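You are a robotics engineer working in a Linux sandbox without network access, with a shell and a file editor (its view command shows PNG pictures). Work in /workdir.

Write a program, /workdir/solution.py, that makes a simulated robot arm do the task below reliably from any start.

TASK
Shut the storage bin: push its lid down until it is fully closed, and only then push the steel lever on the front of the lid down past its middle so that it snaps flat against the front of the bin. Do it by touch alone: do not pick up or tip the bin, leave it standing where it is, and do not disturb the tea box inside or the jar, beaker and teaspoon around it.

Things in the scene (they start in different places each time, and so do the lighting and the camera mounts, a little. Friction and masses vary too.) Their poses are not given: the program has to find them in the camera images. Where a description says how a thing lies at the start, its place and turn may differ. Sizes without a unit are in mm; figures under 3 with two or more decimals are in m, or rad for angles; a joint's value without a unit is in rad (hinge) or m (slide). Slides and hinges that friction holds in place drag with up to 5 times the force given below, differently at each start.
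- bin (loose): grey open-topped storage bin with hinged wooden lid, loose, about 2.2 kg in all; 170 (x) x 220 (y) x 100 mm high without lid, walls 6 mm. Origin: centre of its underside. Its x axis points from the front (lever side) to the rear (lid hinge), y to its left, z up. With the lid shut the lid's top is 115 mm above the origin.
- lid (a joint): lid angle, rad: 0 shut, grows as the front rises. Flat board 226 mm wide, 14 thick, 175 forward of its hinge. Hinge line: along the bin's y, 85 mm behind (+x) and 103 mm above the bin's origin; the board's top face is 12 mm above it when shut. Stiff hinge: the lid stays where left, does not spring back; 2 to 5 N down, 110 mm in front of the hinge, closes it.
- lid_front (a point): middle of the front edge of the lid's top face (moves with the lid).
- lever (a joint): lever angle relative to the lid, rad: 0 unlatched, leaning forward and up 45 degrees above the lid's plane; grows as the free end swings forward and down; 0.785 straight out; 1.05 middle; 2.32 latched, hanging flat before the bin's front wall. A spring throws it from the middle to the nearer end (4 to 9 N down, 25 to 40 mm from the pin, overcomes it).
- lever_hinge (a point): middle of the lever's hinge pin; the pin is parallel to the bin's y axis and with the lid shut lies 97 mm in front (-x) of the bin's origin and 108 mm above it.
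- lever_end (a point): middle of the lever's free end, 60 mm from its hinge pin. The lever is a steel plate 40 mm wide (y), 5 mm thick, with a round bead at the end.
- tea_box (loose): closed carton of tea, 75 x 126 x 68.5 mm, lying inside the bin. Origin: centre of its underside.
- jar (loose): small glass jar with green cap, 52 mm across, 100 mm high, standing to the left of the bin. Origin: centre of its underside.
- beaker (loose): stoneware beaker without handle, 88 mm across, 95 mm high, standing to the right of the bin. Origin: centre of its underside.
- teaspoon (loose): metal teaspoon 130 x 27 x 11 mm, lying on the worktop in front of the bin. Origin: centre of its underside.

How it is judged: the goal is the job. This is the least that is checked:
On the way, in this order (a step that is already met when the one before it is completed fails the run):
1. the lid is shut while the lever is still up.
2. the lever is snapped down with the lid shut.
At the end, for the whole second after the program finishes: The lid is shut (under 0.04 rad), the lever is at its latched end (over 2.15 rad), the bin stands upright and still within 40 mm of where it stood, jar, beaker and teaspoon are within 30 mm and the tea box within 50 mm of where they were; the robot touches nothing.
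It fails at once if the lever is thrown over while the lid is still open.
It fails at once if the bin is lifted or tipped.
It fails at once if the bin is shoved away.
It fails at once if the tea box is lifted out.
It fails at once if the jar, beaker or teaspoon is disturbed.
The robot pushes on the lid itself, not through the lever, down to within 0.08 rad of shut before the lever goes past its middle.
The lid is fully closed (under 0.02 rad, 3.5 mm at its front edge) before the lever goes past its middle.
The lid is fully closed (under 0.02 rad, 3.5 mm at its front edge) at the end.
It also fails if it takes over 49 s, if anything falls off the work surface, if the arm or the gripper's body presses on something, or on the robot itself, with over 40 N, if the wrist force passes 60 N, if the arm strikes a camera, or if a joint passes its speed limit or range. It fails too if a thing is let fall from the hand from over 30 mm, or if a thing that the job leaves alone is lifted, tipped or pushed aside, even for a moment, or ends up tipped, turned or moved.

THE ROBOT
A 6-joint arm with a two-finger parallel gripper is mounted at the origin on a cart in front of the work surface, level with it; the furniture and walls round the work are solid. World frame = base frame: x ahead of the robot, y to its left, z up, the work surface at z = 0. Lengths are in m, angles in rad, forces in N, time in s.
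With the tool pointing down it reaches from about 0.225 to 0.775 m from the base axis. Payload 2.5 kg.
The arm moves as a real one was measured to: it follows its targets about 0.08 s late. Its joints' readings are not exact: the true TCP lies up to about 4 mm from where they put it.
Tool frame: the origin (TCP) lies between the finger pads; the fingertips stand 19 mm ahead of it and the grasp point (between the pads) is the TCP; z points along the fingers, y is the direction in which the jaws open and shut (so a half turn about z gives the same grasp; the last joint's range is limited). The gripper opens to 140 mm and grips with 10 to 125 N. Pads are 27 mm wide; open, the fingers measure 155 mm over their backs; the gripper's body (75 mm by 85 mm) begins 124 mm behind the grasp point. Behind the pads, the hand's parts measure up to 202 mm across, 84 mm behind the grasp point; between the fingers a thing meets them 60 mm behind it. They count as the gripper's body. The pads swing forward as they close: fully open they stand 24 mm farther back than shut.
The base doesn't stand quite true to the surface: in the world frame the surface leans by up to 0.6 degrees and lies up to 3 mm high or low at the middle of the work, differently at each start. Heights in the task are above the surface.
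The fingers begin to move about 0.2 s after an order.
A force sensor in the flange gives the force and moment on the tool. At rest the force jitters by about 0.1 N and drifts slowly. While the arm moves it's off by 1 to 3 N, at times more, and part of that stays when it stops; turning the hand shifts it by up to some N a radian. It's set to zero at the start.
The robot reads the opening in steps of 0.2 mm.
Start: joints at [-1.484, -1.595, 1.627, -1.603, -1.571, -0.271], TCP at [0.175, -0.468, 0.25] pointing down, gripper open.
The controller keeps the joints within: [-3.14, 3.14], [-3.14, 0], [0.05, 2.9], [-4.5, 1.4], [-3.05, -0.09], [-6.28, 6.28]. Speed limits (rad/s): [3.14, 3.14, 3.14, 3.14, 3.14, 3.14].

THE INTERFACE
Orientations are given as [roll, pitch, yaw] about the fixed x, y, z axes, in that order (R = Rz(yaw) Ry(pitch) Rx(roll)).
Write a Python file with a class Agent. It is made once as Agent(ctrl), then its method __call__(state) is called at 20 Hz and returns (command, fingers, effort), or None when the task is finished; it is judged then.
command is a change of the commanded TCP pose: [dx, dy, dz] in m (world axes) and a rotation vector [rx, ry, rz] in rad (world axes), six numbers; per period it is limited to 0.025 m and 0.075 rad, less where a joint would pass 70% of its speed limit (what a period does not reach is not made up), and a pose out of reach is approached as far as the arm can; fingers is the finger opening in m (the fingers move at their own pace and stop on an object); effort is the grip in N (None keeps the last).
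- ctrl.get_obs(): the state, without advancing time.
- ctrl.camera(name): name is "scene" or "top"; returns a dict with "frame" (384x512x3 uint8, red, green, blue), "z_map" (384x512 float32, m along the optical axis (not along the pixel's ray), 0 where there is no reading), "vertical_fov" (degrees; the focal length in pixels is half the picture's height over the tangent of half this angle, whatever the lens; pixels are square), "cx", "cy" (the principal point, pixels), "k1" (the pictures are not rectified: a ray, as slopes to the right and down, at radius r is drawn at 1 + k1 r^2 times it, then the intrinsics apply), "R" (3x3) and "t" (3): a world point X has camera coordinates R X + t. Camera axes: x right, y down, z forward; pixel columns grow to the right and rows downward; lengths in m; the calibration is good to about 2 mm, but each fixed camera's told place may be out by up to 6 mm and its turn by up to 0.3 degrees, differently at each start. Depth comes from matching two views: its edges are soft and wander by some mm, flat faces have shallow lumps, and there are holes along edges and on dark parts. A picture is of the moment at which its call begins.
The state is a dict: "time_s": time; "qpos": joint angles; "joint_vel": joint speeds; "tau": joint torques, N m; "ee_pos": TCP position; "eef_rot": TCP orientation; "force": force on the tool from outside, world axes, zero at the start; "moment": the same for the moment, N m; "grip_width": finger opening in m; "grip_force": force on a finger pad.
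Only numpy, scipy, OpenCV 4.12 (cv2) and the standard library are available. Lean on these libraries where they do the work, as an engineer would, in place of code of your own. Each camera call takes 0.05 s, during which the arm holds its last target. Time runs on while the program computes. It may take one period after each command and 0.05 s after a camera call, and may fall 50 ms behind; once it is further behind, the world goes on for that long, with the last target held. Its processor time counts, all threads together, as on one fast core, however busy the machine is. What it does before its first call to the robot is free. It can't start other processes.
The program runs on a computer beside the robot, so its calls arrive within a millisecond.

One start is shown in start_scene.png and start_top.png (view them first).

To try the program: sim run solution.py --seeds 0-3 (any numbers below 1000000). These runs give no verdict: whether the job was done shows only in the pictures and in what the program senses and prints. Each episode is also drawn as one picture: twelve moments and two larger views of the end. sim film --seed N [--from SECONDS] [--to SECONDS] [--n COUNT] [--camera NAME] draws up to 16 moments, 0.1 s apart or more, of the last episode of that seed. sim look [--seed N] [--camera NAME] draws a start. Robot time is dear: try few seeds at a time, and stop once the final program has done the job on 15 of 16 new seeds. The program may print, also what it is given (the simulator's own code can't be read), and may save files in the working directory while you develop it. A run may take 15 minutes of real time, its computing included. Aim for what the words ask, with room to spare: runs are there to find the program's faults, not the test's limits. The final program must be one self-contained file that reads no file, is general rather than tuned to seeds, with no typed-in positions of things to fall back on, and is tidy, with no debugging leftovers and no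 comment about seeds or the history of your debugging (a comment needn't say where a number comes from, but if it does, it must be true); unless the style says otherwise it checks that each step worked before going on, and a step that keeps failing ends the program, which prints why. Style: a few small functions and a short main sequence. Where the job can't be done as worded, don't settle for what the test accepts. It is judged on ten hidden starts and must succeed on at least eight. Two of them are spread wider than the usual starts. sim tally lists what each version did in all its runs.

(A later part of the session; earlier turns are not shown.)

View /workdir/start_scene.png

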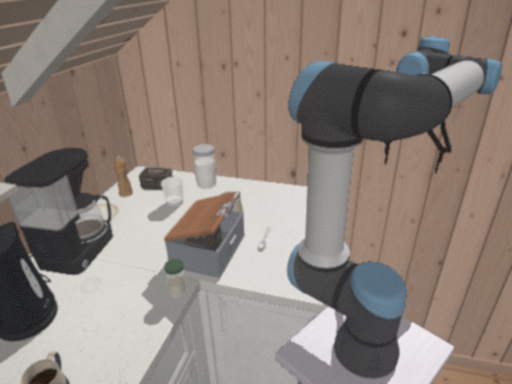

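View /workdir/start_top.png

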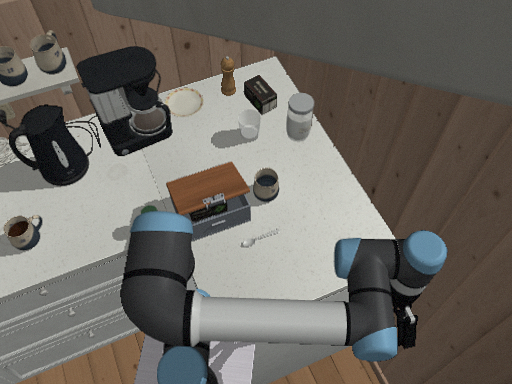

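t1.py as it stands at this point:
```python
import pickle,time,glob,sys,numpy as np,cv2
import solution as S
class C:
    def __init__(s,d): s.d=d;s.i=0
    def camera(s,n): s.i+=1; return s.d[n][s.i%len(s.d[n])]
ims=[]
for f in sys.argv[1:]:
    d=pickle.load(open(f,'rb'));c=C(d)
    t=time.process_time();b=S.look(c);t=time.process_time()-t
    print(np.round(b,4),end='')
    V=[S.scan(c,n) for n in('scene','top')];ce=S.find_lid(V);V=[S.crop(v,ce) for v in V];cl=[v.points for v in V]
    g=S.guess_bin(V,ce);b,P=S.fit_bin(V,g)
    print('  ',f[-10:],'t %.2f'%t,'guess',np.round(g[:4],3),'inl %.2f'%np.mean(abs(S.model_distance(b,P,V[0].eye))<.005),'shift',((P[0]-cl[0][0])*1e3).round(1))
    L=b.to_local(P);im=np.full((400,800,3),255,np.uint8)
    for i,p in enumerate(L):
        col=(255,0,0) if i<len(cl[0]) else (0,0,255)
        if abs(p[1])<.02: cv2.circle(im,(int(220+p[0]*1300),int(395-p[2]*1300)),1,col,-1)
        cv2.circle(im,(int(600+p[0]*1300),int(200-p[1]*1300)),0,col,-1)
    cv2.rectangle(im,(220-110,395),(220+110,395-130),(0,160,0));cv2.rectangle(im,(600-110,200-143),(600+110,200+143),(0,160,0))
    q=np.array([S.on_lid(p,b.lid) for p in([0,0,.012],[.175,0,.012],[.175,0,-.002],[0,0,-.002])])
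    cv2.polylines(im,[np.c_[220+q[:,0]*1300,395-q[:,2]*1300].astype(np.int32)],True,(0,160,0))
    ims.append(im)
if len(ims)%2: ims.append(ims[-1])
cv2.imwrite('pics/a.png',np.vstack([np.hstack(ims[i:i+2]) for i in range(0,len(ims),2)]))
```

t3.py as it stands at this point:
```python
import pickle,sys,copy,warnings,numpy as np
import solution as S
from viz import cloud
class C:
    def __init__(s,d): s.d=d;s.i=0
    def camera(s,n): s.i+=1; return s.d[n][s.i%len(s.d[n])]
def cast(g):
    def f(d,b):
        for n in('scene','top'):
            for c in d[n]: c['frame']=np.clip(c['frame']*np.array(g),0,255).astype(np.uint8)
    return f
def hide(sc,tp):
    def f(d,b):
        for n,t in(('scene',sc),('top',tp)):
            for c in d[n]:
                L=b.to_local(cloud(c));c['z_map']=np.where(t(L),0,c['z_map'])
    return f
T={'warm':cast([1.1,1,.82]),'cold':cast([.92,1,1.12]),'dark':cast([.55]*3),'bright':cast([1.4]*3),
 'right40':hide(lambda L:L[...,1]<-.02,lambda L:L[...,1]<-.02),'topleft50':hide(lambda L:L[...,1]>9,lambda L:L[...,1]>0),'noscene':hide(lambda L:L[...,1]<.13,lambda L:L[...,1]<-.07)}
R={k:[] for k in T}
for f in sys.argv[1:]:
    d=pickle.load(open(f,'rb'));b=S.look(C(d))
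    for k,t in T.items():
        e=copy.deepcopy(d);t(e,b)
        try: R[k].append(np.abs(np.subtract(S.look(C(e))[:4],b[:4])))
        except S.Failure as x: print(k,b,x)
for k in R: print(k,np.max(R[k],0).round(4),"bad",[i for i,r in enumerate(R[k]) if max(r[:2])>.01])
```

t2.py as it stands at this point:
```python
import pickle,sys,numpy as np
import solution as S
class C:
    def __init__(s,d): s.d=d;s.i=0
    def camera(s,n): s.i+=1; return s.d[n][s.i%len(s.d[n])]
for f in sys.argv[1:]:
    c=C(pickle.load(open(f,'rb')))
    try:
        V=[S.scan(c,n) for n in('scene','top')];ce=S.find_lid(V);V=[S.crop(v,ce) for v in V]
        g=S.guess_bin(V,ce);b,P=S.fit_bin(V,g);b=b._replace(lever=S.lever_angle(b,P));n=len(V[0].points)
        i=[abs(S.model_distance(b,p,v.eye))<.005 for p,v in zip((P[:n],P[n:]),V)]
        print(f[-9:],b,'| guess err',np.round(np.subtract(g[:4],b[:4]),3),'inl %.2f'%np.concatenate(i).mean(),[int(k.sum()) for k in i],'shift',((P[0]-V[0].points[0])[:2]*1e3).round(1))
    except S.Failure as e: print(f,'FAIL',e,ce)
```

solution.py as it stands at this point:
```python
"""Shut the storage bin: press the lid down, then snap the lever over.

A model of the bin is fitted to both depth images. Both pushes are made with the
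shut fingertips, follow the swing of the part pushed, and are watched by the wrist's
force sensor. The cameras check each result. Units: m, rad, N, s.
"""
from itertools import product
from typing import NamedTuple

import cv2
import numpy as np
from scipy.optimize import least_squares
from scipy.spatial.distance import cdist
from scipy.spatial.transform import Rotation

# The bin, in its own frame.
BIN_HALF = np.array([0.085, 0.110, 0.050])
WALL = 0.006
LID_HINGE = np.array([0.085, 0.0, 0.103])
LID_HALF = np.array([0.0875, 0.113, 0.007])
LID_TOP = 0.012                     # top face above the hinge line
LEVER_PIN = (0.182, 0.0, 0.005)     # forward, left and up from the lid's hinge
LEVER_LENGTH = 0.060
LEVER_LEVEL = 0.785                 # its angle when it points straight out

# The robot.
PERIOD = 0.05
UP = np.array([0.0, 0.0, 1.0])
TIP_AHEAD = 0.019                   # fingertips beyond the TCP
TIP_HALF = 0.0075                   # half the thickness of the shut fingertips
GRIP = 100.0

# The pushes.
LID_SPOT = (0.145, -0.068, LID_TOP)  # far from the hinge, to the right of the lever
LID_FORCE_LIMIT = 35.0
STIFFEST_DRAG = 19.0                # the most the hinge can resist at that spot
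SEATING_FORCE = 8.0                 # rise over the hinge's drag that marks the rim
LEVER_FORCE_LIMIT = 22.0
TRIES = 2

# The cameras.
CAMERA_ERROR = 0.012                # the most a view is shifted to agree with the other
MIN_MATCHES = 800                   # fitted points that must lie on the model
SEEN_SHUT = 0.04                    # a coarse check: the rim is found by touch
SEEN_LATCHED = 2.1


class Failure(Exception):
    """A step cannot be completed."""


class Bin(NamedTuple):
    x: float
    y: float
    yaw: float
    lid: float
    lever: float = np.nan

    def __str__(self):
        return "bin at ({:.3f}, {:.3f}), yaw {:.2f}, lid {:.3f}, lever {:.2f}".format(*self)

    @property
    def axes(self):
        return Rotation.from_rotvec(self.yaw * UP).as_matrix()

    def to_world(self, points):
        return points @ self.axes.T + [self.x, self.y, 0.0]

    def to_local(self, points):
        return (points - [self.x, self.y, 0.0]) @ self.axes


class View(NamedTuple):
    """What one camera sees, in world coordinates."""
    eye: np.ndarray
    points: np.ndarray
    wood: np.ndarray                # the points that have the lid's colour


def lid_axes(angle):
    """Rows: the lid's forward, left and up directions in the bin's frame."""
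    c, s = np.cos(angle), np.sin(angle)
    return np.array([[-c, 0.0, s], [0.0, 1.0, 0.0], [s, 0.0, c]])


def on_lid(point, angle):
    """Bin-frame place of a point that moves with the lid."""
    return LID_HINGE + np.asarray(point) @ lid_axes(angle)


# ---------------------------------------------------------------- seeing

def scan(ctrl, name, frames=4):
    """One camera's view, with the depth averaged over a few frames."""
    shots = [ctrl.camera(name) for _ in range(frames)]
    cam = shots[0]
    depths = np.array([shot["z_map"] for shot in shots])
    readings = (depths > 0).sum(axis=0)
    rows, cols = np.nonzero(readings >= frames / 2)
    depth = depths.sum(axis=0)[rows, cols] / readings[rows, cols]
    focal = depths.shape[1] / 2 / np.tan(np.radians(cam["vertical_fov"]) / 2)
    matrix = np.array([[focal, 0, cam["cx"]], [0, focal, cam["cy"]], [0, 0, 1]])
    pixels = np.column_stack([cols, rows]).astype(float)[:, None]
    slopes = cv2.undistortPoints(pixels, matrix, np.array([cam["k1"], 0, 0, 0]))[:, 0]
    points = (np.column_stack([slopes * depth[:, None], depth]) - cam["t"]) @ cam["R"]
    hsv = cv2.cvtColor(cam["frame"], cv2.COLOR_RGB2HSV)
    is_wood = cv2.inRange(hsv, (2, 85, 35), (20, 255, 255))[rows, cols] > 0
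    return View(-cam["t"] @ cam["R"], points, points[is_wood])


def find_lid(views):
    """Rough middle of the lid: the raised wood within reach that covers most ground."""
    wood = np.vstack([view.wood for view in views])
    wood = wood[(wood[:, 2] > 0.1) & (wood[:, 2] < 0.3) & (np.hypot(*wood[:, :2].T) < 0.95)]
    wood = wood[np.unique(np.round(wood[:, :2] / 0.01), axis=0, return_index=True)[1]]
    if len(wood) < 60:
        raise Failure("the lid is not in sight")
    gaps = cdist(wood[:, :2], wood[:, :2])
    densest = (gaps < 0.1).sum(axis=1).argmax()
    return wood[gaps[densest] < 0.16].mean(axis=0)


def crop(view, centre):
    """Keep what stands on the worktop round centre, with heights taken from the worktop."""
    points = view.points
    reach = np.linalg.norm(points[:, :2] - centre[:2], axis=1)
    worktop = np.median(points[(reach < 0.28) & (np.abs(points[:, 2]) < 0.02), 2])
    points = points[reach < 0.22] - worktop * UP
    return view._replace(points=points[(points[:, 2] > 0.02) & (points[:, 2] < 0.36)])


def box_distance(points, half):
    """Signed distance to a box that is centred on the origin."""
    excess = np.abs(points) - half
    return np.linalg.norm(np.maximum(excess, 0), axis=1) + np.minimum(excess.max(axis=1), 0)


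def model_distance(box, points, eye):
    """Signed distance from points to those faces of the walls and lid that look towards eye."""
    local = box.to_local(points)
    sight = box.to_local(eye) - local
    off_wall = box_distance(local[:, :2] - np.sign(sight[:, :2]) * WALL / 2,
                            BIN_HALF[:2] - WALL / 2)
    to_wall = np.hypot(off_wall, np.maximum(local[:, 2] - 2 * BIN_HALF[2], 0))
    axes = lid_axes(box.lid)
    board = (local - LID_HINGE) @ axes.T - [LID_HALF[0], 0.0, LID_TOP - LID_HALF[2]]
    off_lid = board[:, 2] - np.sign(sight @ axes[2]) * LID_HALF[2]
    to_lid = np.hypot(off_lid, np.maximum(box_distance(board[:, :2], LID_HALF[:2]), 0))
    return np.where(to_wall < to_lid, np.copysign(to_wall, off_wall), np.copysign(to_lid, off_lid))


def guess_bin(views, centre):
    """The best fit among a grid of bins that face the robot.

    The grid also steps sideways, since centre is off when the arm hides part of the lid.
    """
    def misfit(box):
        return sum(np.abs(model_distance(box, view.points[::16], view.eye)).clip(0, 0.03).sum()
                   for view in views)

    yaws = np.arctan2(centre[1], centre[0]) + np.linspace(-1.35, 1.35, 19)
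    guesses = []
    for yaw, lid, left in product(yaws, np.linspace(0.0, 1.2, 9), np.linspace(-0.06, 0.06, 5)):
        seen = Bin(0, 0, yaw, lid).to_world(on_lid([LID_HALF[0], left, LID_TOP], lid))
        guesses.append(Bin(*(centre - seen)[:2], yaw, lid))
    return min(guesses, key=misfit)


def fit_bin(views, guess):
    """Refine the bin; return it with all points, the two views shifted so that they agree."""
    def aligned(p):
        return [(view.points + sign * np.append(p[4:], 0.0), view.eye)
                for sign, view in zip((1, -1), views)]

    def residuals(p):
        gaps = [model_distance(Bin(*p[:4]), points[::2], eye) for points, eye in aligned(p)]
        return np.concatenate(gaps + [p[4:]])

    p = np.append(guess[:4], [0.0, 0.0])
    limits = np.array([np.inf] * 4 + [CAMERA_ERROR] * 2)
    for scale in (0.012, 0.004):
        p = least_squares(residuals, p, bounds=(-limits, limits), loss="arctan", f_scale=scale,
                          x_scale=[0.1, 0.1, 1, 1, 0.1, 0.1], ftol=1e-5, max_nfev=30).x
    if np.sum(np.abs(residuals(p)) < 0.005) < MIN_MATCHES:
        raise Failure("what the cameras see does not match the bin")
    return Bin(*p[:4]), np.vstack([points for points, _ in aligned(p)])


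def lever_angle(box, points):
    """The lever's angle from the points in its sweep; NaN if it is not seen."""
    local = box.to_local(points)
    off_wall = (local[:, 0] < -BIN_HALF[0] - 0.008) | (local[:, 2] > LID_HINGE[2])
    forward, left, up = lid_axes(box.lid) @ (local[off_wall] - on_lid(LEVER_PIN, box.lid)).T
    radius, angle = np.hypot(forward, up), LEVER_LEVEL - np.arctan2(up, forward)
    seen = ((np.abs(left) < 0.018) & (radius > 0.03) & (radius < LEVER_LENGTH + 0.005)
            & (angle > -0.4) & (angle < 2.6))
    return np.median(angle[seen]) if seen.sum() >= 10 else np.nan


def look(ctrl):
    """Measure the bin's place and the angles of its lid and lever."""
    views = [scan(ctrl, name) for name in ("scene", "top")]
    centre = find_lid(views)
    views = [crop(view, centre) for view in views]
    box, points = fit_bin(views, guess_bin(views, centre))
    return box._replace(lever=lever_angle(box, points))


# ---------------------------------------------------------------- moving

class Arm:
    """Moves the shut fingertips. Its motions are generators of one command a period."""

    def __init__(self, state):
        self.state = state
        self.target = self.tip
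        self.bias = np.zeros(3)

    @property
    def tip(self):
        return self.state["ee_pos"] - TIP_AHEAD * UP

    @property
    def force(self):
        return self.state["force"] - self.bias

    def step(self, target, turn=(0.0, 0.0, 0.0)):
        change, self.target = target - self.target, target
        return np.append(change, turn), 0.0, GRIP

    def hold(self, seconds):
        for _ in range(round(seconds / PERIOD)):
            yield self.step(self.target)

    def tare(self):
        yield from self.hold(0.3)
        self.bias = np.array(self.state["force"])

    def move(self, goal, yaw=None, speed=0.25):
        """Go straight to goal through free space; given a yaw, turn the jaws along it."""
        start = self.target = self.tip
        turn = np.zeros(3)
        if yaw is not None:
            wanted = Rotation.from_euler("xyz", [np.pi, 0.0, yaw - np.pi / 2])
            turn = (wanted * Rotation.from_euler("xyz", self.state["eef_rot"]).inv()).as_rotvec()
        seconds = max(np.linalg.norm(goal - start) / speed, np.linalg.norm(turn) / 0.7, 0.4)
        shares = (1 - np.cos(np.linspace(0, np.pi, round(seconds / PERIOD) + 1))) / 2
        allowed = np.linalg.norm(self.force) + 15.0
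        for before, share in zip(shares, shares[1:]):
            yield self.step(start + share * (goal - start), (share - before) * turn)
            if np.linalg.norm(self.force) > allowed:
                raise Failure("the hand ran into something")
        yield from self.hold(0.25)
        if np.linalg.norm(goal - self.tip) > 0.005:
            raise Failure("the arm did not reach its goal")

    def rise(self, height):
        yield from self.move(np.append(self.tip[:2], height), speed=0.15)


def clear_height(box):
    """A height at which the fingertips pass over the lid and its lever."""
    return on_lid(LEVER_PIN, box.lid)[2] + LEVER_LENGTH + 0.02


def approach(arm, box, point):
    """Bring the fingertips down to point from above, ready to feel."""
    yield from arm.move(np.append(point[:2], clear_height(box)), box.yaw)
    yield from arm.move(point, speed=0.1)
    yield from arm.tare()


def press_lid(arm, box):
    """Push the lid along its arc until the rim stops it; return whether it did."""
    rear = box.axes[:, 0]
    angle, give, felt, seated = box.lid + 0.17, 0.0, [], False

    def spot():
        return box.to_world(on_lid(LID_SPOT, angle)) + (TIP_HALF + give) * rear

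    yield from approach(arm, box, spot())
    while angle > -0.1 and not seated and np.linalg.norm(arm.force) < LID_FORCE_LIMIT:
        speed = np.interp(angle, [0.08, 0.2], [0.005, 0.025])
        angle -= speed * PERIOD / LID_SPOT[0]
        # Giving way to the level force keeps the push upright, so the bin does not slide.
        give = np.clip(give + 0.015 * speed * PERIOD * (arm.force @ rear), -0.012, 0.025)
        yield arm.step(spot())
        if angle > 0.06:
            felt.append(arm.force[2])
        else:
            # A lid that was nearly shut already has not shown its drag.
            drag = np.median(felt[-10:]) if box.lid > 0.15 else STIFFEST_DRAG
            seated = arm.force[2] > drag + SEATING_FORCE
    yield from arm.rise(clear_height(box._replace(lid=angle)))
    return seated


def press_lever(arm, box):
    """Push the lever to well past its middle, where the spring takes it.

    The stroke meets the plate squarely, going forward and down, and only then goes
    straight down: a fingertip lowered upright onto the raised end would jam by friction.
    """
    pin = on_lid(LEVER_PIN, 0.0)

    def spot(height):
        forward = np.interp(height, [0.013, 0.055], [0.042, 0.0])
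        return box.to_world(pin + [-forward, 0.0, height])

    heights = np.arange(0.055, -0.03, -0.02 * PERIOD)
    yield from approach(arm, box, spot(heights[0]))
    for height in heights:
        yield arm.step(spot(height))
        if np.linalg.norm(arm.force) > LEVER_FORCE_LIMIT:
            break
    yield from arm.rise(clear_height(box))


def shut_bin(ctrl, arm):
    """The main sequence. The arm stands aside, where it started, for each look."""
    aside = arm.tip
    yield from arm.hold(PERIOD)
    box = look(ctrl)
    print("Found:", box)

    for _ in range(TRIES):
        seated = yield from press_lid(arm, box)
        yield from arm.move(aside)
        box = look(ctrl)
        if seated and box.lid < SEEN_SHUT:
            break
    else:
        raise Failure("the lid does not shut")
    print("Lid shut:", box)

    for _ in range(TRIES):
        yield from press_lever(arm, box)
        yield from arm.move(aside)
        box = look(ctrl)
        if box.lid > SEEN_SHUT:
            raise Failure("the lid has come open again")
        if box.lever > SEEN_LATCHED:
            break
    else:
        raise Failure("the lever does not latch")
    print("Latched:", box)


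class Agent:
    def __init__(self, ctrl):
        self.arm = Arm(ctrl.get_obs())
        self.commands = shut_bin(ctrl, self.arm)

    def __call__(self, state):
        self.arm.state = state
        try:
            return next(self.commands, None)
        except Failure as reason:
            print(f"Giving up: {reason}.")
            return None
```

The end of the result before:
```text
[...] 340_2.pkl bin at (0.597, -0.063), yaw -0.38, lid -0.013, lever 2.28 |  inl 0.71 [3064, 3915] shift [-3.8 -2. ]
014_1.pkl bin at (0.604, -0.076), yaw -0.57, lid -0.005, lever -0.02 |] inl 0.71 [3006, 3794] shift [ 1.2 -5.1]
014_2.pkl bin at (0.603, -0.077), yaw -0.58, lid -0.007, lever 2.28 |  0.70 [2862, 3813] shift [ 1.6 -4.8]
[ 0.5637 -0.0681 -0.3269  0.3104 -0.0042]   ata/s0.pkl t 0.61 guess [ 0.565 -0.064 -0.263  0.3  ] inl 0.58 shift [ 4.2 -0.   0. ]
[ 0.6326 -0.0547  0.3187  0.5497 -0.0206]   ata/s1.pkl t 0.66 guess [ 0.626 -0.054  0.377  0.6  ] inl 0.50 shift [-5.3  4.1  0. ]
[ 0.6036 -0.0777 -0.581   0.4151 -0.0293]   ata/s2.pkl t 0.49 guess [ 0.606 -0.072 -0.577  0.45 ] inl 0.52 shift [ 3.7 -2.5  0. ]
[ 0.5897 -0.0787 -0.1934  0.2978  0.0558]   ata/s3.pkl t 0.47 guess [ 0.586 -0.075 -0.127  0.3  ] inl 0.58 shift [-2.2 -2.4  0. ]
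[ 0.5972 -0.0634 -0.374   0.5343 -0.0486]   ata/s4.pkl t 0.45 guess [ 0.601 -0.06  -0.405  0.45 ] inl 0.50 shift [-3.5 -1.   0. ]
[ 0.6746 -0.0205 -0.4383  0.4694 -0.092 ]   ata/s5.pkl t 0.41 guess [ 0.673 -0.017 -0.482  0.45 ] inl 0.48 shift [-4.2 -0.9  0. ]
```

```bash
cd /workdir; cat > t4.py <<'E'
import sys;sys.argv=sys.argv[:1]
exec(open('t3.py').read().split("R={")[0])
for f in ('data/s1.pkl','data/s3.pkl'):
  for k in ('right40','noscene'):
    d=pickle.load(open(f,'rb'));b=S.look(C(d));T[k](d,b);c=C(d)
    V=[S.scan(c,n) for n in('scene','top')];ce=S.find_lid(V);V=[S.crop(v,ce) for v in V]
    g=S.guess_bin(V,ce);r,P=S.fit_bin(V,g)
    loc=lambda x:b.to_local(np.array([x[0],x[1],0]))[:2].round(3)
    print(f,k,'centre',loc(ce),'guess',loc(g),'fit',loc(r),[len(v.points) for v in V])
    for n,x in(('true',b),('guess',g),('fit',r)): print('   ',n,[round(np.abs(S.model_distance(x,v.points,v.eye)).clip(0,.03).sum(),1) for v in V],[round(np.abs(S.model_distance(x,v.points,v.eye)).clip(0,.012).sum(),1) for v in V])
    pickle.dump(d,open(f'data/h{f[6]}{k}.pkl','wb'))
E
OMP_NUM_THREADS=1 python3 t4.py; python3 t1.py data/h*.pkl
```

View /workdir/pics/a.png

```text
data/s1.pkl right40 centre [0.016 0.049] guess [-0.003  0.079] fit [-0.     0.079] [2859, 2977]
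    true [np.float64(37.4), np.float64(42.7)] [np.float64(20.7), np.float64(21.1)]
    guess [np.float64(46.5), np.float64(39.3)] [np.float64(26.0), np.float64(21.9)]
    fit [np.float64(44.0), np.float64(37.9)] [np.float64(23.9), np.float64(20.9)]
data/s1.pkl noscene centre [0.018 0.025] guess [-0.     0.056] fit [-0.013  0.06 ] [441, 3893]
    true [np.float64(13.1), np.float64(54.0)] [np.float64(5.3), np.float64(27.3)]
    guess [np.float64(5.1), np.float64(51.8)] [np.float64(3.9), np.float64(30.8)]
    fit [np.float64(4.8), np.float64(53.7)] [np.float64(3.7), np.float64(33.4)]
data/s3.pkl right40 centre [0.   0.05] guess [-0.005  0.05 ] fit [0.    0.066] [3062, 2832]
    true [np.float64(35.8), np.float64(28.7)] [np.float64(18.5), np.float64(16.0)]
    guess [np.float64(43.4), np.float64(24.6)] [np.float64(24.8), np.float64(15.4)]
    fit [np.float64(37.1), np.float64(24.0)] [np.float64(20.6), np.float64(15.2)]
data/s3.pkl noscene centre [0.002 0.023] guess [-0.002  0.054] fit [0.008 0.059] [426, 3847]
    true [np.float64(12.8), np.float64(35.3)] [np.float64(5.1), np.float64(20.0)]
    guess [np.float64(6.4), np.float64(29.7)] [np.float64(4.0), np.float64(19.7)]
    fit [np.float64(5.5), np.float64(35.0)] [np.float64(3.9), np.float64(26.3)]
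[ 0.6015 -0.0019  0.3058  0.5499     nan]   oscene.pkl t 1.10 guess [ 0.615 -0.002  0.26   0.6  ] inl 0.50 shift [12.  -7.2  0. ]
[0.6075 0.0204 0.3203 0.5567    nan]   ight40.pkl t 1.01 guess [0.605 0.019 0.294 0.6  ] inl 0.45 shift [-6.3  7.2  0. ]
[ 0.6088 -0.0226 -0.2043  0.2918     nan]   oscene.pkl t 0.82 guess [ 0.598 -0.026 -0.244  0.3  ] inl 0.62 shift [-12. -12.   0.]
[ 0.6026 -0.0143 -0.2022  0.2956     nan]   ight40.pkl t 0.67 guess [ 0.595 -0.029 -0.2    0.3  ] inl 0.56 shift [ -4.  -10.5   0. ]
```

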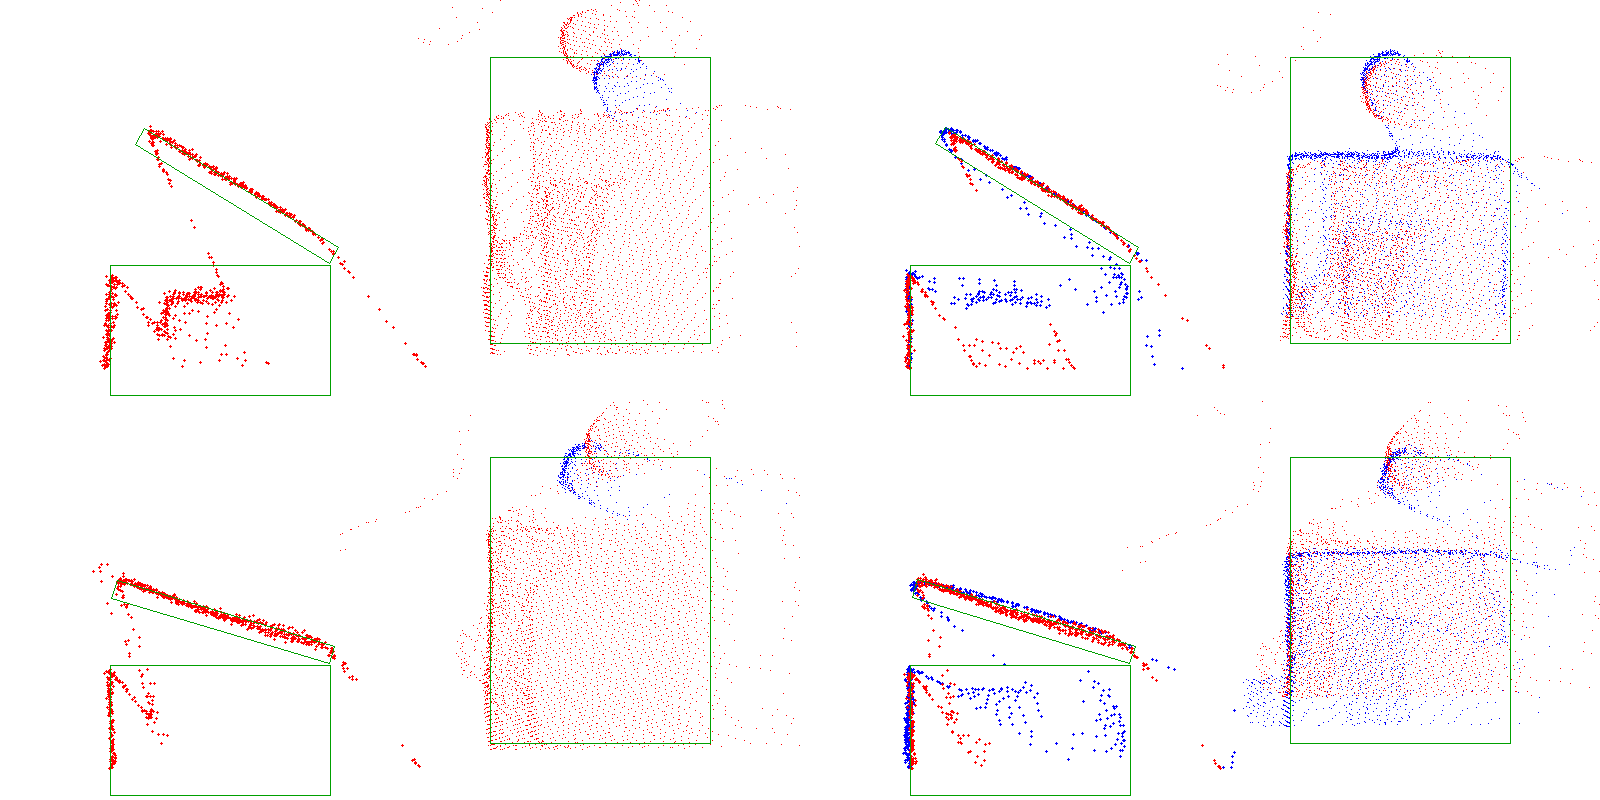

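```bash
cd /workdir; python3 - <<'E'
s=open('solution.py').read()
def rep(a,b):
    global s
    assert s.count(a)==1,a
    s=s.replace(a,b)
rep("in its sweep; NaN if it is not seen.","in its sweep.")
rep('''    return np.median(angle[seen]) if seen.sum() >= 10 else np.nan
''','''    if seen.sum() < 10:
        raise Failure("the lever is not seen where it should be")
    return np.median(angle[seen])
''')
open('solution.py','w').write(s)
open('cnt.py','w').write(s.replace("    if seen.sum() < 10:","    print(seen.sum(),end=' ')\n    if seen.sum() < 10:"))
t=open('t3.py').read().replace("R={k","T={'corner':hide(lambda L:L[...,1]<0,lambda L:(L[...,1]<-.03)&(L[...,0]<.02)),'scene70':hide(lambda L:L[...,1]<.05,lambda L:L[...,1]<-9)}\nR={k")
open('t5.py','w').write(t)
E
export OMP_NUM_THREADS=1; python3 t5.py data/g_*.pkl data/s?.pkl; python3 - <<'E'
import glob,pickle,cnt
class C:
    def __init__(s,d): s.d=d;s.i=0
    def camera(s,n): s.i+=1; return s.d[n][s.i%len(s.d[n])]
for f in glob.glob('data/[gsr]*.pkl'): cnt.look(C(pickle.load(open(f,'rb'))))
E
```

```text
corner bin at (0.606, -0.313), yaw -0.62, lid 0.299, lever 0.01 the lever is not seen where it should be
corner bin at (0.639, -0.074), yaw -0.32, lid 0.304, lever -0.05 the lever is not seen where it should be
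corner bin at (0.609, 0.007), yaw -0.43, lid 0.573, lever 0.08 the lever is not seen where it should be
corner bin at (0.602, -0.020), yaw -0.50, lid 0.342, lever 0.01 the lever is not seen where it should be
corner bin at (0.604, -0.078), yaw -0.58, lid 0.415, lever -0.03 the lever is not seen where it should be
corner bin at (0.597, -0.063), yaw -0.37, lid 0.534, lever -0.05 the lever is not seen where it should be
corner [0.0017 0.0016 0.0126 0.0224] bad []
scene70 [0.0016 0.0019 0.0199 0.0081] bad []
85 116 88 91 113 75 91 134 90 94 36 123 76 114 82 88 89 96 92 91 83 117 98 118 88 87 128 98 137 118 135 91 84 82 87 121 94 91 47 88 114 93 128 124 94 78 89 91 103 130 126
```

```bash
cd /workdir; export OMP_NUM_THREADS=1; sed 's/^import solution as S/import solution as S\nS.lever_angle=lambda *a:0/' t5.py > t6.py; python3 t6.py data/g_*.pkl data/s?.pkl
```

```text
corner [0.0557 0.0843 0.1501 0.0224] bad [0, 2, 3, 10, 19, 21]
scene70 [0.0016 0.0019 0.0199 0.0081] bad []
```

```bash
cd /workdir; export OMP_NUM_THREADS=1; python3 - <<'E'
s=open('solution.py').read()
def rep(a,b):
    global s
    assert s.count(a)==1,a
    s=s.replace(a,b)
rep('''    return view._replace(points=points[(points[:, 2] > 0.02) & (points[:, 2] < 0.36)])
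''','''    wood = view.wood[np.linalg.norm(view.wood - centre, axis=1) < 0.2] - worktop * UP
    return View(view.eye, points[(points[:, 2] > 0.02) & (points[:, 2] < 0.36)],
                wood[wood[:, 2] > 0.1])
''')
rep('''    def misfit(box):
        return sum(np.abs(model_distance(box, view.points[::16], view.eye)).clip(0, 0.03).sum()
                   for view in views)
''','''    samples = [(np.vstack([view.points[::24], view.wood[::10]]), view.eye) for view in views]

    def misfit(box):
        return sum(np.abs(model_distance(box, *sample)).clip(0, 0.02).sum() for sample in samples)
''')
rep('''hides part of the lid.
''','''hides part of the lid.
    Wood counts extra, so that things beside the bin do not draw the fit away.
''')
open('solution.py','w').write(s)
E
python3 t5.py data/g_*.pkl data/s?.pkl > o5.txt & python3 t3.py data/g_*.pkl data/s?.pkl > o3.txt & python3 t2.py data/g_*.pkl data/r*_[12].pkl | cut -c1-70; wait; cat o5.txt; grep bad o3.txt; grep -v bad o3.txt | cut -d' ' -f1 | sort | uniq -c
```

```text
54986.pkl bin at (0.606, -0.313), yaw -0.62, lid 0.299, lever 0.01 | g
56687.pkl bin at (0.538, -0.129), yaw 0.41, lid 0.341, lever -0.01 | g
21600.pkl bin at (0.639, -0.074), yaw -0.32, lid 0.304, lever -0.05 | 
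59978.pkl bin at (0.609, 0.007), yaw -0.43, lid 0.573, lever 0.08 | gu
76773.pkl bin at (0.576, -0.044), yaw -0.28, lid 0.579, lever -0.01 | 
93601.pkl bin at (0.569, -0.025), yaw -0.23, lid 0.462, lever 0.00 | g
02629.pkl bin at (0.632, -0.049), yaw 0.21, lid 0.355, lever -0.01 | g
65547.pkl bin at (0.620, -0.102), yaw -0.00, lid 0.494, lever 0.01 | g
56348.pkl bin at (0.604, -0.062), yaw 0.06, lid 0.408, lever -0.07 | g
30308.pkl bin at (0.615, -0.085), yaw 0.10, lid 0.309, lever -0.07 | g
73808.pkl bin at (0.602, -0.020), yaw -0.50, lid 0.342, lever 0.01 | g
43184.pkl bin at (0.561, -0.117), yaw -0.21, lid 0.631, lever 0.03 | g
41264.pkl bin at (0.577, -0.092), yaw -0.13, lid 0.329, lever 0.02 | g
09959.pkl bin at (0.587, -0.212), yaw -0.19, lid 0.400, lever 0.05 | g
29926.pkl bin at (0.583, -0.045), yaw 0.21, lid 0.440, lever 0.00 | gu
10396.pkl bin at (0.566, -0.115), yaw 0.31, lid 0.486, lever 0.00 | gu
02447.pkl bin at (0.597, -0.224), yaw -0.11, lid 0.575, lever -0.01 | 
414_1.pkl bin at (0.563, -0.068), yaw -0.33, lid -0.002, lever -0.01 |
414_2.pkl bin at (0.563, -0.068), yaw -0.33, lid -0.003, lever 2.30 | 
822_1.pkl bin at (0.632, -0.055), yaw 0.32, lid -0.012, lever -0.06 | 
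822_2.pkl bin at (0.631, -0.055), yaw 0.32, lid -0.013, lever 2.29 | g
817_1.pkl bin at (0.604, -0.077), yaw -0.57, lid -0.003, lever -0.00 |
817_2.pkl bin at (0.603, -0.076), yaw -0.57, lid -0.005, lever 2.29 | 
048_1.pkl bin at (0.674, -0.021), yaw -0.43, lid -0.006, lever -0.04 |
048_2.pkl bin at (0.674, -0.021), yaw -0.44, lid -0.006, lever 2.27 | 
705_1.pkl bin at (0.589, -0.078), yaw -0.19, lid 0.001, lever 0.01 | g
705_2.pkl bin at (0.589, -0.078), yaw -0.19, lid 0.004, lever 2.29 | g
302_1.pkl bin at (0.597, -0.063), yaw -0.38, lid -0.012, lever -0.04 |
302_2.pkl bin at (0.597, -0.063), yaw -0.37, lid -0.010, lever -0.04 |
669_1.pkl bin at (0.590, -0.079), yaw -0.19, lid 0.000, lever 0.00 | g
669_2.pkl bin at (0.589, -0.078), yaw -0.19, lid 0.001, lever 2.28 | g
340_1.pkl bin at (0.597, -0.063), yaw -0.38, lid -0.016, lever -0.05 |
340_2.pkl bin at (0.597, -0.063), yaw -0.38, lid -0.013, lever 2.28 | 
014_1.pkl bin at (0.604, -0.076), yaw -0.57, lid -0.005, lever -0.02 |
014_2.pkl bin at (0.603, -0.077), yaw -0.58, lid -0.007, lever 2.28 | 
corner bin at (0.583, -0.045), yaw 0.21, lid 0.440, lever 0.00 the lever is not seen where it should be
corner [0.0017 0.0022 0.0155 0.0224] bad []
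scene70 [0.0016 0.0019 0.0199 0.0081] bad []
warm [0.0001 0.0006 0.002  0.0123] bad []
cold [0.0002 0.0006 0.0012 0.001 ] bad []
dark [0.0002 0.0006 0.0018 0.0005] bad []
bright [0.0001 0.0006 0.0017 0.0008] bad []
right40 [0.0001 0.0004 0.002  0.0027] bad []
topleft50 [0.0009 0.0059 0.0091 0.0111] bad []
noscene [0.0153 0.0196 0.0279 0.0136] bad [0, 1, 2, 3, 4, 5]
     16 noscene
     21 right40
      1 topleft50
```

```bash
cd /workdir; sim run solution.py --seeds 300-303 | tee f1.txt | grep -v drawn; sim run solution.py --seeds 304-307 | tee f2.txt | grep -v drawn
```

```text
seed 300: ran (28.11 s, 0.76 s of it while the program computed)
  peaks (forces smoothed over 0.04 s; joint_speed as a share of its limit): {'wrist_N': 14.09, 'joint_speed': 0.45}
  printed:
    Found: bin at (0.563, -0.062), yaw -0.37, lid 0.580, lever 0.04
    Lid shut: bin at (0.563, -0.062), yaw -0.37, lid -0.005, lever -0.03
    Latched: bin at (0.563, -0.062), yaw -0.37, lid -0.008, lever 2.28
seed 301: ran (26.43 s, 0.93 s of it while the program computed)
  peaks (forces smoothed over 0.04 s; joint_speed as a share of its limit): {'wrist_N': 15.66, 'joint_speed': 0.26}
  printed:
    Found: bin at (0.589, -0.194), yaw 0.52, lid 0.437, lever -0.11
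    Lid shut: bin at (0.588, -0.194), yaw 0.51, lid -0.007, lever -0.04
    Latched: bin at (0.589, -0.194), yaw 0.51, lid -0.007, lever 2.29
seed 302: ran (28.61 s, 0.76 s of it while the program computed)
  peaks (forces smoothed over 0.04 s; joint_speed as a share of its limit): {'wrist_N': 16.23, 'joint_speed': 0.39}
  printed:
    Found: bin at (0.639, 0.015), yaw -0.18, lid 0.450, lever 0.01
    Lid shut: bin at (0.639, 0.015), yaw -0.18, lid -0.005, lever -0.01
    Latched: bin at (0.639, 0.014), yaw -0.18, lid -0.003, lever 2.29
seed 303: ran (25.43 s, 0.83 s of it while the program computed)
  peaks (forces smoothed over 0.04 s; joint_speed as a share of its limit): {'wrist_N': 15.56, 'joint_speed': 0.45}
  printed:
    Found: bin at (0.601, -0.188), yaw -0.35, lid 0.292, lever -0.04
    Lid shut: bin at (0.601, -0.188), yaw -0.36, lid -0.009, lever -0.03
    Latched: bin at (0.601, -0.188), yaw -0.36, lid -0.011, lever 2.24
4 run
seed 304: ran (26.83 s, 0.78 s of it while the program computed)
  peaks (forces smoothed over 0.04 s; joint_speed as a share of its limit): {'wrist_N': 15.17, 'joint_speed': 0.37}
  printed:
    Found: bin at (0.572, -0.005), yaw 0.00, lid 0.337, lever 0.01
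    Lid shut: bin at (0.572, -0.004), yaw 0.00, lid -0.003, lever -0.06
    Latched: bin at (0.571, -0.005), yaw 0.00, lid -0.005, lever 2.31
seed 305: ran (28.39 s, 0.74 s of it while the program computed)
  peaks (forces smoothed over 0.04 s; joint_speed as a share of its limit): {'wrist_N': 15.96, 'joint_speed': 0.36}
  printed:
    Found: bin at (0.660, -0.033), yaw -0.12, lid 0.420, lever 0.01
    Lid shut: bin at (0.660, -0.034), yaw -0.12, lid -0.004, lever 0.03
    Latched: bin at (0.660, -0.034), yaw -0.11, lid -0.004, lever 2.28
seed 306: ran (24.96 s, 0.96 s of it while the program computed)
  peaks (forces smoothed over 0.04 s; joint_speed as a share of its limit): {'wrist_N': 15.36, 'joint_speed': 0.32}
  printed:
    Found: bin at (0.570, -0.181), yaw 0.13, lid 0.362, lever 0.01
    Lid shut: bin at (0.568, -0.179), yaw 0.12, lid -0.010, lever -0.03
    Latched: bin at (0.569, -0.178), yaw 0.13, lid -0.011, lever 2.29
seed 307: ran (27.62 s, 0.77 s of it while the program computed)
  peaks (forces smoothed over 0.04 s; joint_speed as a share of its limit): {'wrist_N': 15.68, 'joint_speed': 0.29}
  printed:
    Found: bin at (0.582, -0.066), yaw 0.37, lid 0.543, lever -0.02
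    Lid shut: bin at (0.581, -0.065), yaw 0.37, lid -0.005, lever -0.01
    Latched: bin at (0.581, -0.066), yaw 0.37, lid -0.007, lever 2.30
4 run
```

```bash
cd /workdir; sim run solution.py --seeds 308-311 | tee f3.txt | grep -v drawn; sim run solution.py --seeds 312-315 | tee f4.txt | grep -v drawn; sim tally; python3 - <<'E'
import cv2,glob,numpy as np
t=[]
for s in range(300,316):
    im=cv2.imread(glob.glob(f'pics/film_*_{s}.png')[0])[800:1000,160:440]
    im=cv2.resize(im,None,fx=1.5,fy=1.5,interpolation=cv2.INTER_CUBIC);cv2.putText(im,str(s),(5,290),0,.7,(0,0,255),2);t.append(im)
cv2.imwrite('pics/ends.png',np.vstack([np.hstack(t[i:i+4]) for i in range(0,16,4)]))
E
sed -n 30,45p solution.py; sed -n 88,215p solution.py
```

View /workdir/pics/ends.png

```text
seed 308: ran (26.75 s, 0.9 s of it while the program computed)
  peaks (forces smoothed over 0.04 s; joint_speed as a share of its limit): {'wrist_N': 13.83, 'joint_speed': 0.33}
  printed:
    Found: bin at (0.636, -0.162), yaw 0.01, lid 0.426, lever -0.07
    Lid shut: bin at (0.637, -0.163), yaw 0.03, lid -0.014, lever -0.00
    Latched: bin at (0.636, -0.159), yaw 0.01, lid -0.013, lever 2.26
seed 309: ran (27.13 s, 0.98 s of it while the program computed)
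  peaks (forces smoothed over 0.04 s; joint_speed as a share of its limit): {'wrist_N': 17.41, 'joint_speed': 0.29}
  printed:
    Found: bin at (0.506, -0.090), yaw 0.27, lid 0.567, lever 0.01
    Lid shut: bin at (0.505, -0.089), yaw 0.27, lid -0.007, lever -0.01
    Latched: bin at (0.505, -0.089), yaw 0.27, lid -0.006, lever 2.29
seed 310: ran (29.21 s, 0.86 s of it while the program computed)
  peaks (forces smoothed over 0.04 s; joint_speed as a share of its limit): {'wrist_N': 11.73, 'joint_speed': 0.37}
  printed:
    Found: bin at (0.631, 0.031), yaw -0.11, lid 0.440, lever -0.06
    Lid shut: bin at (0.631, 0.030), yaw -0.11, lid -0.015, lever -0.07
    Latched: bin at (0.631, 0.031), yaw -0.11, lid -0.013, lever 2.31
seed 311: ran (27.71 s, 0.76 s of it while the program computed)
  peaks (forces smoothed over 0.04 s; joint_speed as a share of its limit): {'wrist_N': 15.37, 'joint_speed': 0.29}
  printed:
    Found: bin at (0.627, -0.039), yaw 0.22, lid 0.477, lever 0.01
    Lid shut: bin at (0.625, -0.036), yaw 0.23, lid -0.001, lever -0.04
    Latched: bin at (0.625, -0.036), yaw 0.23, lid -0.006, lever 2.30
4 run
seed 312: ran (27.1 s, 0.85 s of it while the program computed)
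  peaks (forces smoothed over 0.04 s; joint_speed as a share of its limit): {'wrist_N': 15.76, 'joint_speed': 0.45}
  printed:
    Found: bin at (0.542, -0.097), yaw -0.33, lid 0.515, lever -0.05
    Lid shut: bin at (0.541, -0.097), yaw -0.33, lid -0.014, lever -0.09
    Latched: bin at (0.541, -0.097), yaw -0.32, lid -0.011, lever 2.24
seed 313: ran (29.02 s, 0.88 s of it while the program computed)
  peaks (forces smoothed over 0.04 s; joint_speed as a share of its limit): {'wrist_N': 14.71, 'joint_speed': 0.29}
  printed:
    Found: bin at (0.635, -0.069), yaw 0.18, lid 0.609, lever -0.02
    Lid shut: bin at (0.634, -0.067), yaw 0.18, lid -0.004, lever -0.04
    Latched: bin at (0.634, -0.067), yaw 0.18, lid -0.009, lever 2.32
seed 314: ran (27.7 s, 0.95 s of it while the program computed)
  peaks (forces smoothed over 0.04 s; joint_speed as a share of its limit): {'wrist_N': 17.01, 'joint_speed': 0.3}
  printed:
    Found: bin at (0.636, -0.020), yaw 0.20, lid 0.330, lever -0.01
    Lid shut: bin at (0.635, -0.018), yaw 0.21, lid -0.001, lever 0.02
    Latched: bin at (0.636, -0.022), yaw 0.20, lid -0.001, lever 2.27
seed 315: ran (29.25 s, 0.9 s of it while the program computed)
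  peaks (forces smoothed over 0.04 s; joint_speed as a share of its limit): {'wrist_N': 14.15, 'joint_speed': 0.38}
  printed:
    Found: bin at (0.651, -0.056), yaw -0.22, lid 0.626, lever -0.01
    Lid shut: bin at (0.650, -0.056), yaw -0.21, lid -0.009, lever -0.07
    Latched: bin at (0.650, -0.056), yaw -0.21, lid -0.009, lever 2.30
4 run
version 1, grab.py: 23 runs, on seeds 0-5,106,200-215; peak wrist force 0 N, highest fall 0 mm, largest shift of a thing to be left alone 0 mm
version 2, dev.py: 2 runs, on seeds 0-1; peak wrist force 17 N, highest fall 0 mm, largest shift of a thing to be left alone 0 mm
version 3, dev.py: 4 runs, on seeds 2-5; peak wrist force 26 N, highest fall 0 mm, largest shift of a thing to be left alone 0 mm
version 4, dev.py: 3 runs, on seeds 2-4; peak wrist force 16 N, highest fall 0 mm, largest shift of a thing to be left alone 0 mm
version 5, solution.py: 8 runs, on seeds 100-107; peak wrist force 17 N, highest fall 0 mm, largest shift of a thing to be left alone 0 mm
version 6, solution.py as it stands: 16 runs, on seeds 300-315; peak wrist force 17 N, highest fall 0 mm, largest shift of a thing to be left alone 0 mm
TIP_HALF = 0.0075                   # half the thickness of the shut fingertips
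GRIP = 100.0

# The pushes.
LID_SPOT = (0.145, -0.068, LID_TOP)  # far from the hinge, to the right of the lever
LID_FORCE_LIMIT = 35.0
STIFFEST_DRAG = 19.0                # the most the hinge can resist at that spot
SEATING_FORCE = 8.0                 # rise over the hinge's drag that marks the rim
LEVER_FORCE_LIMIT = 22.0
TRIES = 2

# The cameras.
CAMERA_ERROR = 0.012                # the most a view is shifted to agree with the other
MIN_MATCHES = 800                   # fitted points that must lie on the model
SEEN_SHUT = 0.04                    # a coarse check: the rim is found by touch
SEEN_LATCHED = 2.1
    return LID_HINGE + np.asarray(point) @ lid_axes(angle)


# ---------------------------------------------------------------- seeing

def scan(ctrl, name, frames=4):
    """One camera's view, with the depth averaged over a few frames."""
    shots = [ctrl.camera(name) for _ in range(frames)]
    cam = shots[0]
    depths = np.array([shot["z_map"] for shot in shots])
    readings = (depths > 0).sum(axis=0)
    rows, cols = np.nonzero(readings >= frames / 2)
    depth = depths.sum(axis=0)[rows, cols] / readings[rows, cols]
    focal = depths.shape[1] / 2 / np.tan(np.radians(cam["vertical_fov"]) / 2)
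    matrix = np.array([[focal, 0, cam["cx"]], [0, focal, cam["cy"]], [0, 0, 1]])
    pixels = np.column_stack([cols, rows]).astype(float)[:, None]
    slopes = cv2.undistortPoints(pixels, matrix, np.array([cam["k1"], 0, 0, 0]))[:, 0]
    points = (np.column_stack([slopes * depth[:, None], depth]) - cam["t"]) @ cam["R"]
    hsv = cv2.cvtColor(cam["frame"], cv2.COLOR_RGB2HSV)
    is_wood = cv2.inRange(hsv, (2, 85, 35), (20, 255, 255))[rows, cols] > 0
    return View(-cam["t"] @ cam["R"], points, points[is_wood])


def find_lid(views):
    """Rough middle of the lid: the raised wood within reach that covers most ground."""
    wood = np.vstack([view.wood for view in views])
    wood = wood[(wood[:, 2] > 0.1) & (wood[:, 2] < 0.3) & (np.hypot(*wood[:, :2].T) < 0.95)]
    wood = wood[np.unique(np.round(wood[:, :2] / 0.01), axis=0, return_index=True)[1]]
    if len(wood) < 60:
        raise Failure("the lid is not in sight")
    gaps = cdist(wood[:, :2], wood[:, :2])
    densest = (gaps < 0.1).sum(axis=1).argmax()
    return wood[gaps[densest] < 0.16].mean(axis=0)


def crop(view, centre):
    """Keep what stands on the worktop round centre, with heights taken from the worktop."""
    points = view.points
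    reach = np.linalg.norm(points[:, :2] - centre[:2], axis=1)
    worktop = np.median(points[(reach < 0.28) & (np.abs(points[:, 2]) < 0.02), 2])
    points = points[reach < 0.22] - worktop * UP
    wood = view.wood[np.linalg.norm(view.wood - centre, axis=1) < 0.2] - worktop * UP
    return View(view.eye, points[(points[:, 2] > 0.02) & (points[:, 2] < 0.36)],
                wood[wood[:, 2] > 0.1])


def box_distance(points, half):
    """Signed distance to a box that is centred on the origin."""
    excess = np.abs(points) - half
    return np.linalg.norm(np.maximum(excess, 0), axis=1) + np.minimum(excess.max(axis=1), 0)


def model_distance(box, points, eye):
    """Signed distance from points to those faces of the walls and lid that look towards eye."""
    local = box.to_local(points)
    sight = box.to_local(eye) - local
    off_wall = box_distance(local[:, :2] - np.sign(sight[:, :2]) * WALL / 2,
                            BIN_HALF[:2] - WALL / 2)
    to_wall = np.hypot(off_wall, np.maximum(local[:, 2] - 2 * BIN_HALF[2], 0))
    axes = lid_axes(box.lid)
    board = (local - LID_HINGE) @ axes.T - [LID_HALF[0], 0.0, LID_TOP - LID_HALF[2]]
    off_lid = board[:, 2] - np.sign(sight @ axes[2]) * LID_HALF[2]
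    to_lid = np.hypot(off_lid, np.maximum(box_distance(board[:, :2], LID_HALF[:2]), 0))
    return np.where(to_wall < to_lid, np.copysign(to_wall, off_wall), np.copysign(to_lid, off_lid))


def guess_bin(views, centre):
    """The best fit among a grid of bins that face the robot.

    The grid also steps sideways, since centre is off when the arm hides part of the lid.
    Wood counts extra, so that things beside the bin do not draw the fit away.
    """
    samples = [(np.vstack([view.points[::24], view.wood[::10]]), view.eye) for view in views]

    def misfit(box):
        return sum(np.abs(model_distance(box, *sample)).clip(0, 0.02).sum() for sample in samples)

    yaws = np.arctan2(centre[1], centre[0]) + np.linspace(-1.35, 1.35, 19)
    guesses = []
    for yaw, lid, left in product(yaws, np.linspace(0.0, 1.2, 9), np.linspace(-0.06, 0.06, 5)):
        seen = Bin(0, 0, yaw, lid).to_world(on_lid([LID_HALF[0], left, LID_TOP], lid))
        guesses.append(Bin(*(centre - seen)[:2], yaw, lid))
    return min(guesses, key=misfit)


def fit_bin(views, guess):
    """Refine the bin; return it with all points, the two views shifted so that they agree."""
    def aligned(p):
        return [(view.points + sign * np.append(p[4:], 0.0), view.eye)
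                for sign, view in zip((1, -1), views)]

    def residuals(p):
        gaps = [model_distance(Bin(*p[:4]), points[::2], eye) for points, eye in aligned(p)]
        return np.concatenate(gaps + [p[4:]])

    p = np.append(guess[:4], [0.0, 0.0])
    limits = np.array([np.inf] * 4 + [CAMERA_ERROR] * 2)
    for scale in (0.012, 0.004):
        p = least_squares(residuals, p, bounds=(-limits, limits), loss="arctan", f_scale=scale,
                          x_scale=[0.1, 0.1, 1, 1, 0.1, 0.1], ftol=1e-5, max_nfev=30).x
    if np.sum(np.abs(residuals(p)) < 0.005) < MIN_MATCHES:
        raise Failure("what the cameras see does not match the bin")
    return Bin(*p[:4]), np.vstack([points for points, _ in aligned(p)])


def lever_angle(box, points):
    """The lever's angle from the points in its sweep."""
    local = box.to_local(points)
    off_wall = (local[:, 0] < -BIN_HALF[0] - 0.008) | (local[:, 2] > LID_HINGE[2])
    forward, left, up = lid_axes(box.lid) @ (local[off_wall] - on_lid(LEVER_PIN, box.lid)).T
    radius, angle = np.hypot(forward, up), LEVER_LEVEL - np.arctan2(up, forward)
    seen = ((np.abs(left) < 0.018) & (radius > 0.03) & (radius < LEVER_LENGTH + 0.005)
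            & (angle > -0.4) & (angle < 2.6))
    if seen.sum() < 10:
        raise Failure("the lever is not seen where it should be")
    return np.median(angle[seen])


def look(ctrl):
    """Measure the bin's place and the angles of its lid and lever."""
    views = [scan(ctrl, name) for name in ("scene", "top")]
    centre = find_lid(views)
    views = [crop(view, centre) for view in views]
    box, points = fit_bin(views, guess_bin(views, centre))
    return box._replace(lever=lever_angle(box, points))


# ---------------------------------------------------------------- moving
```

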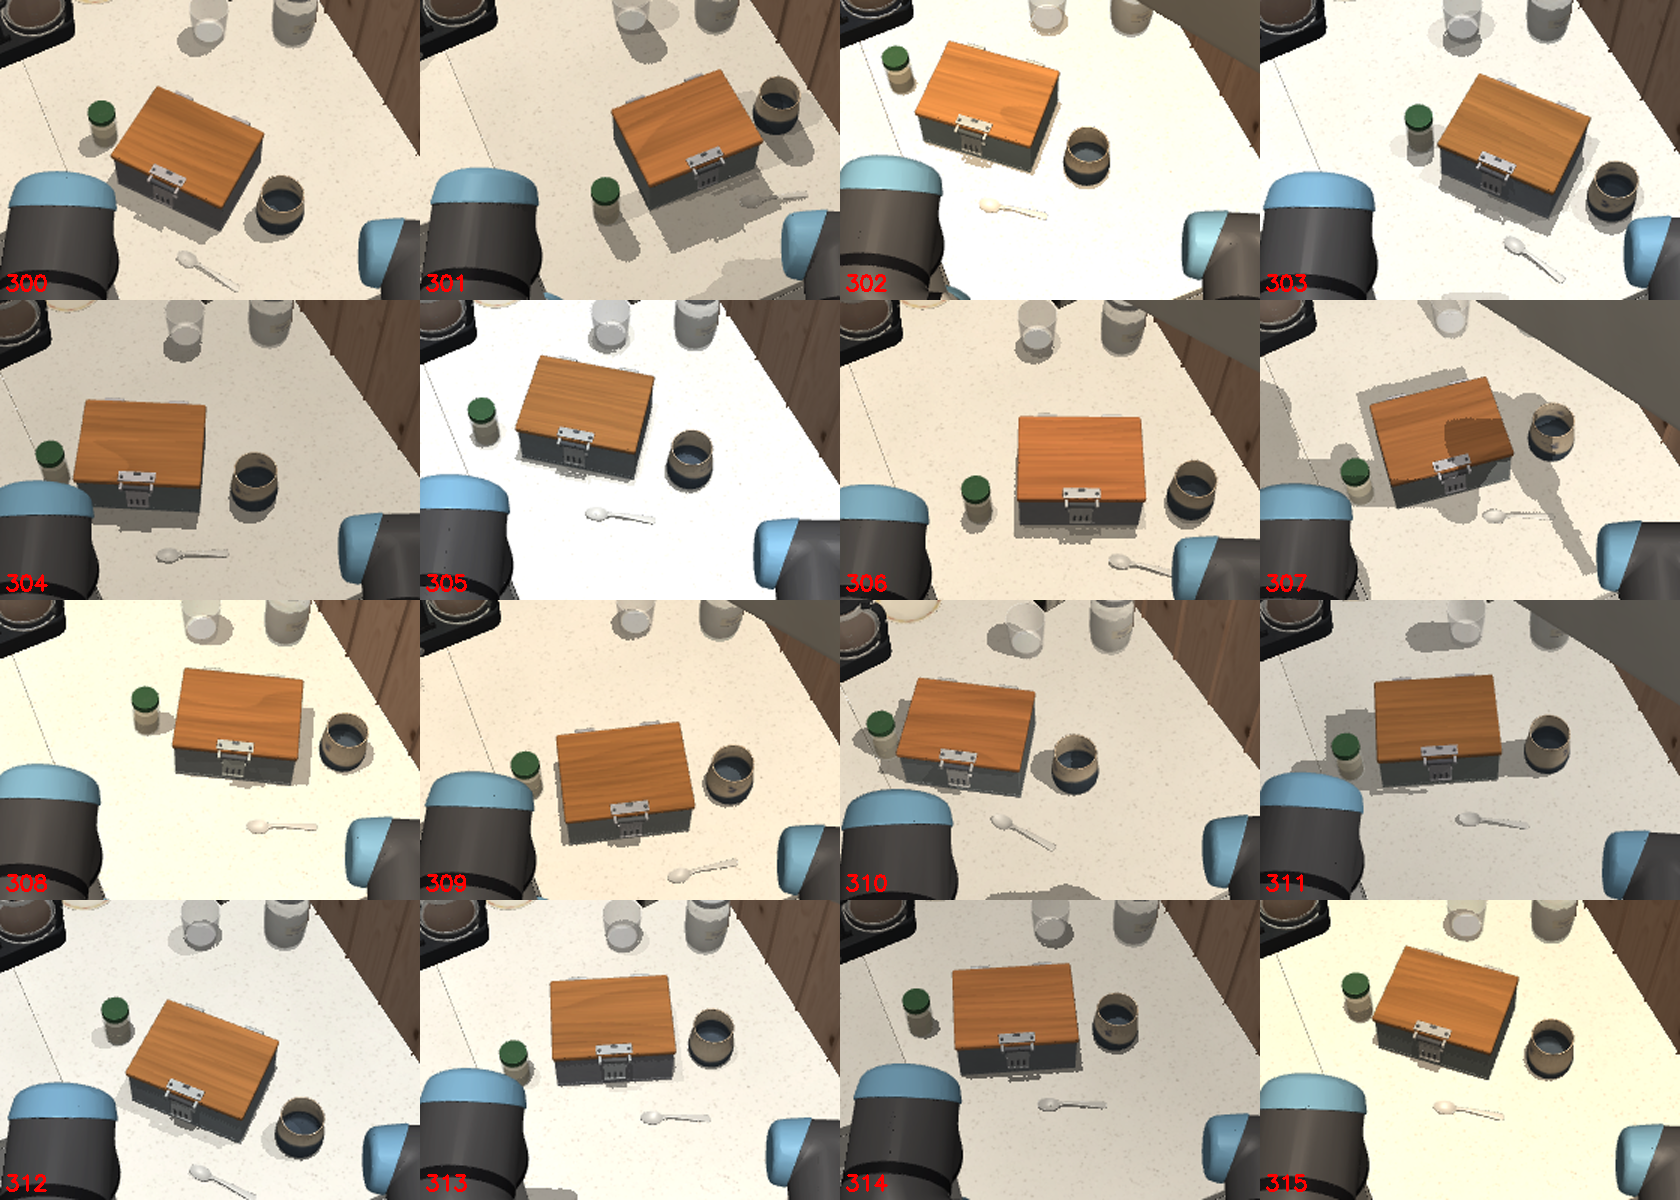

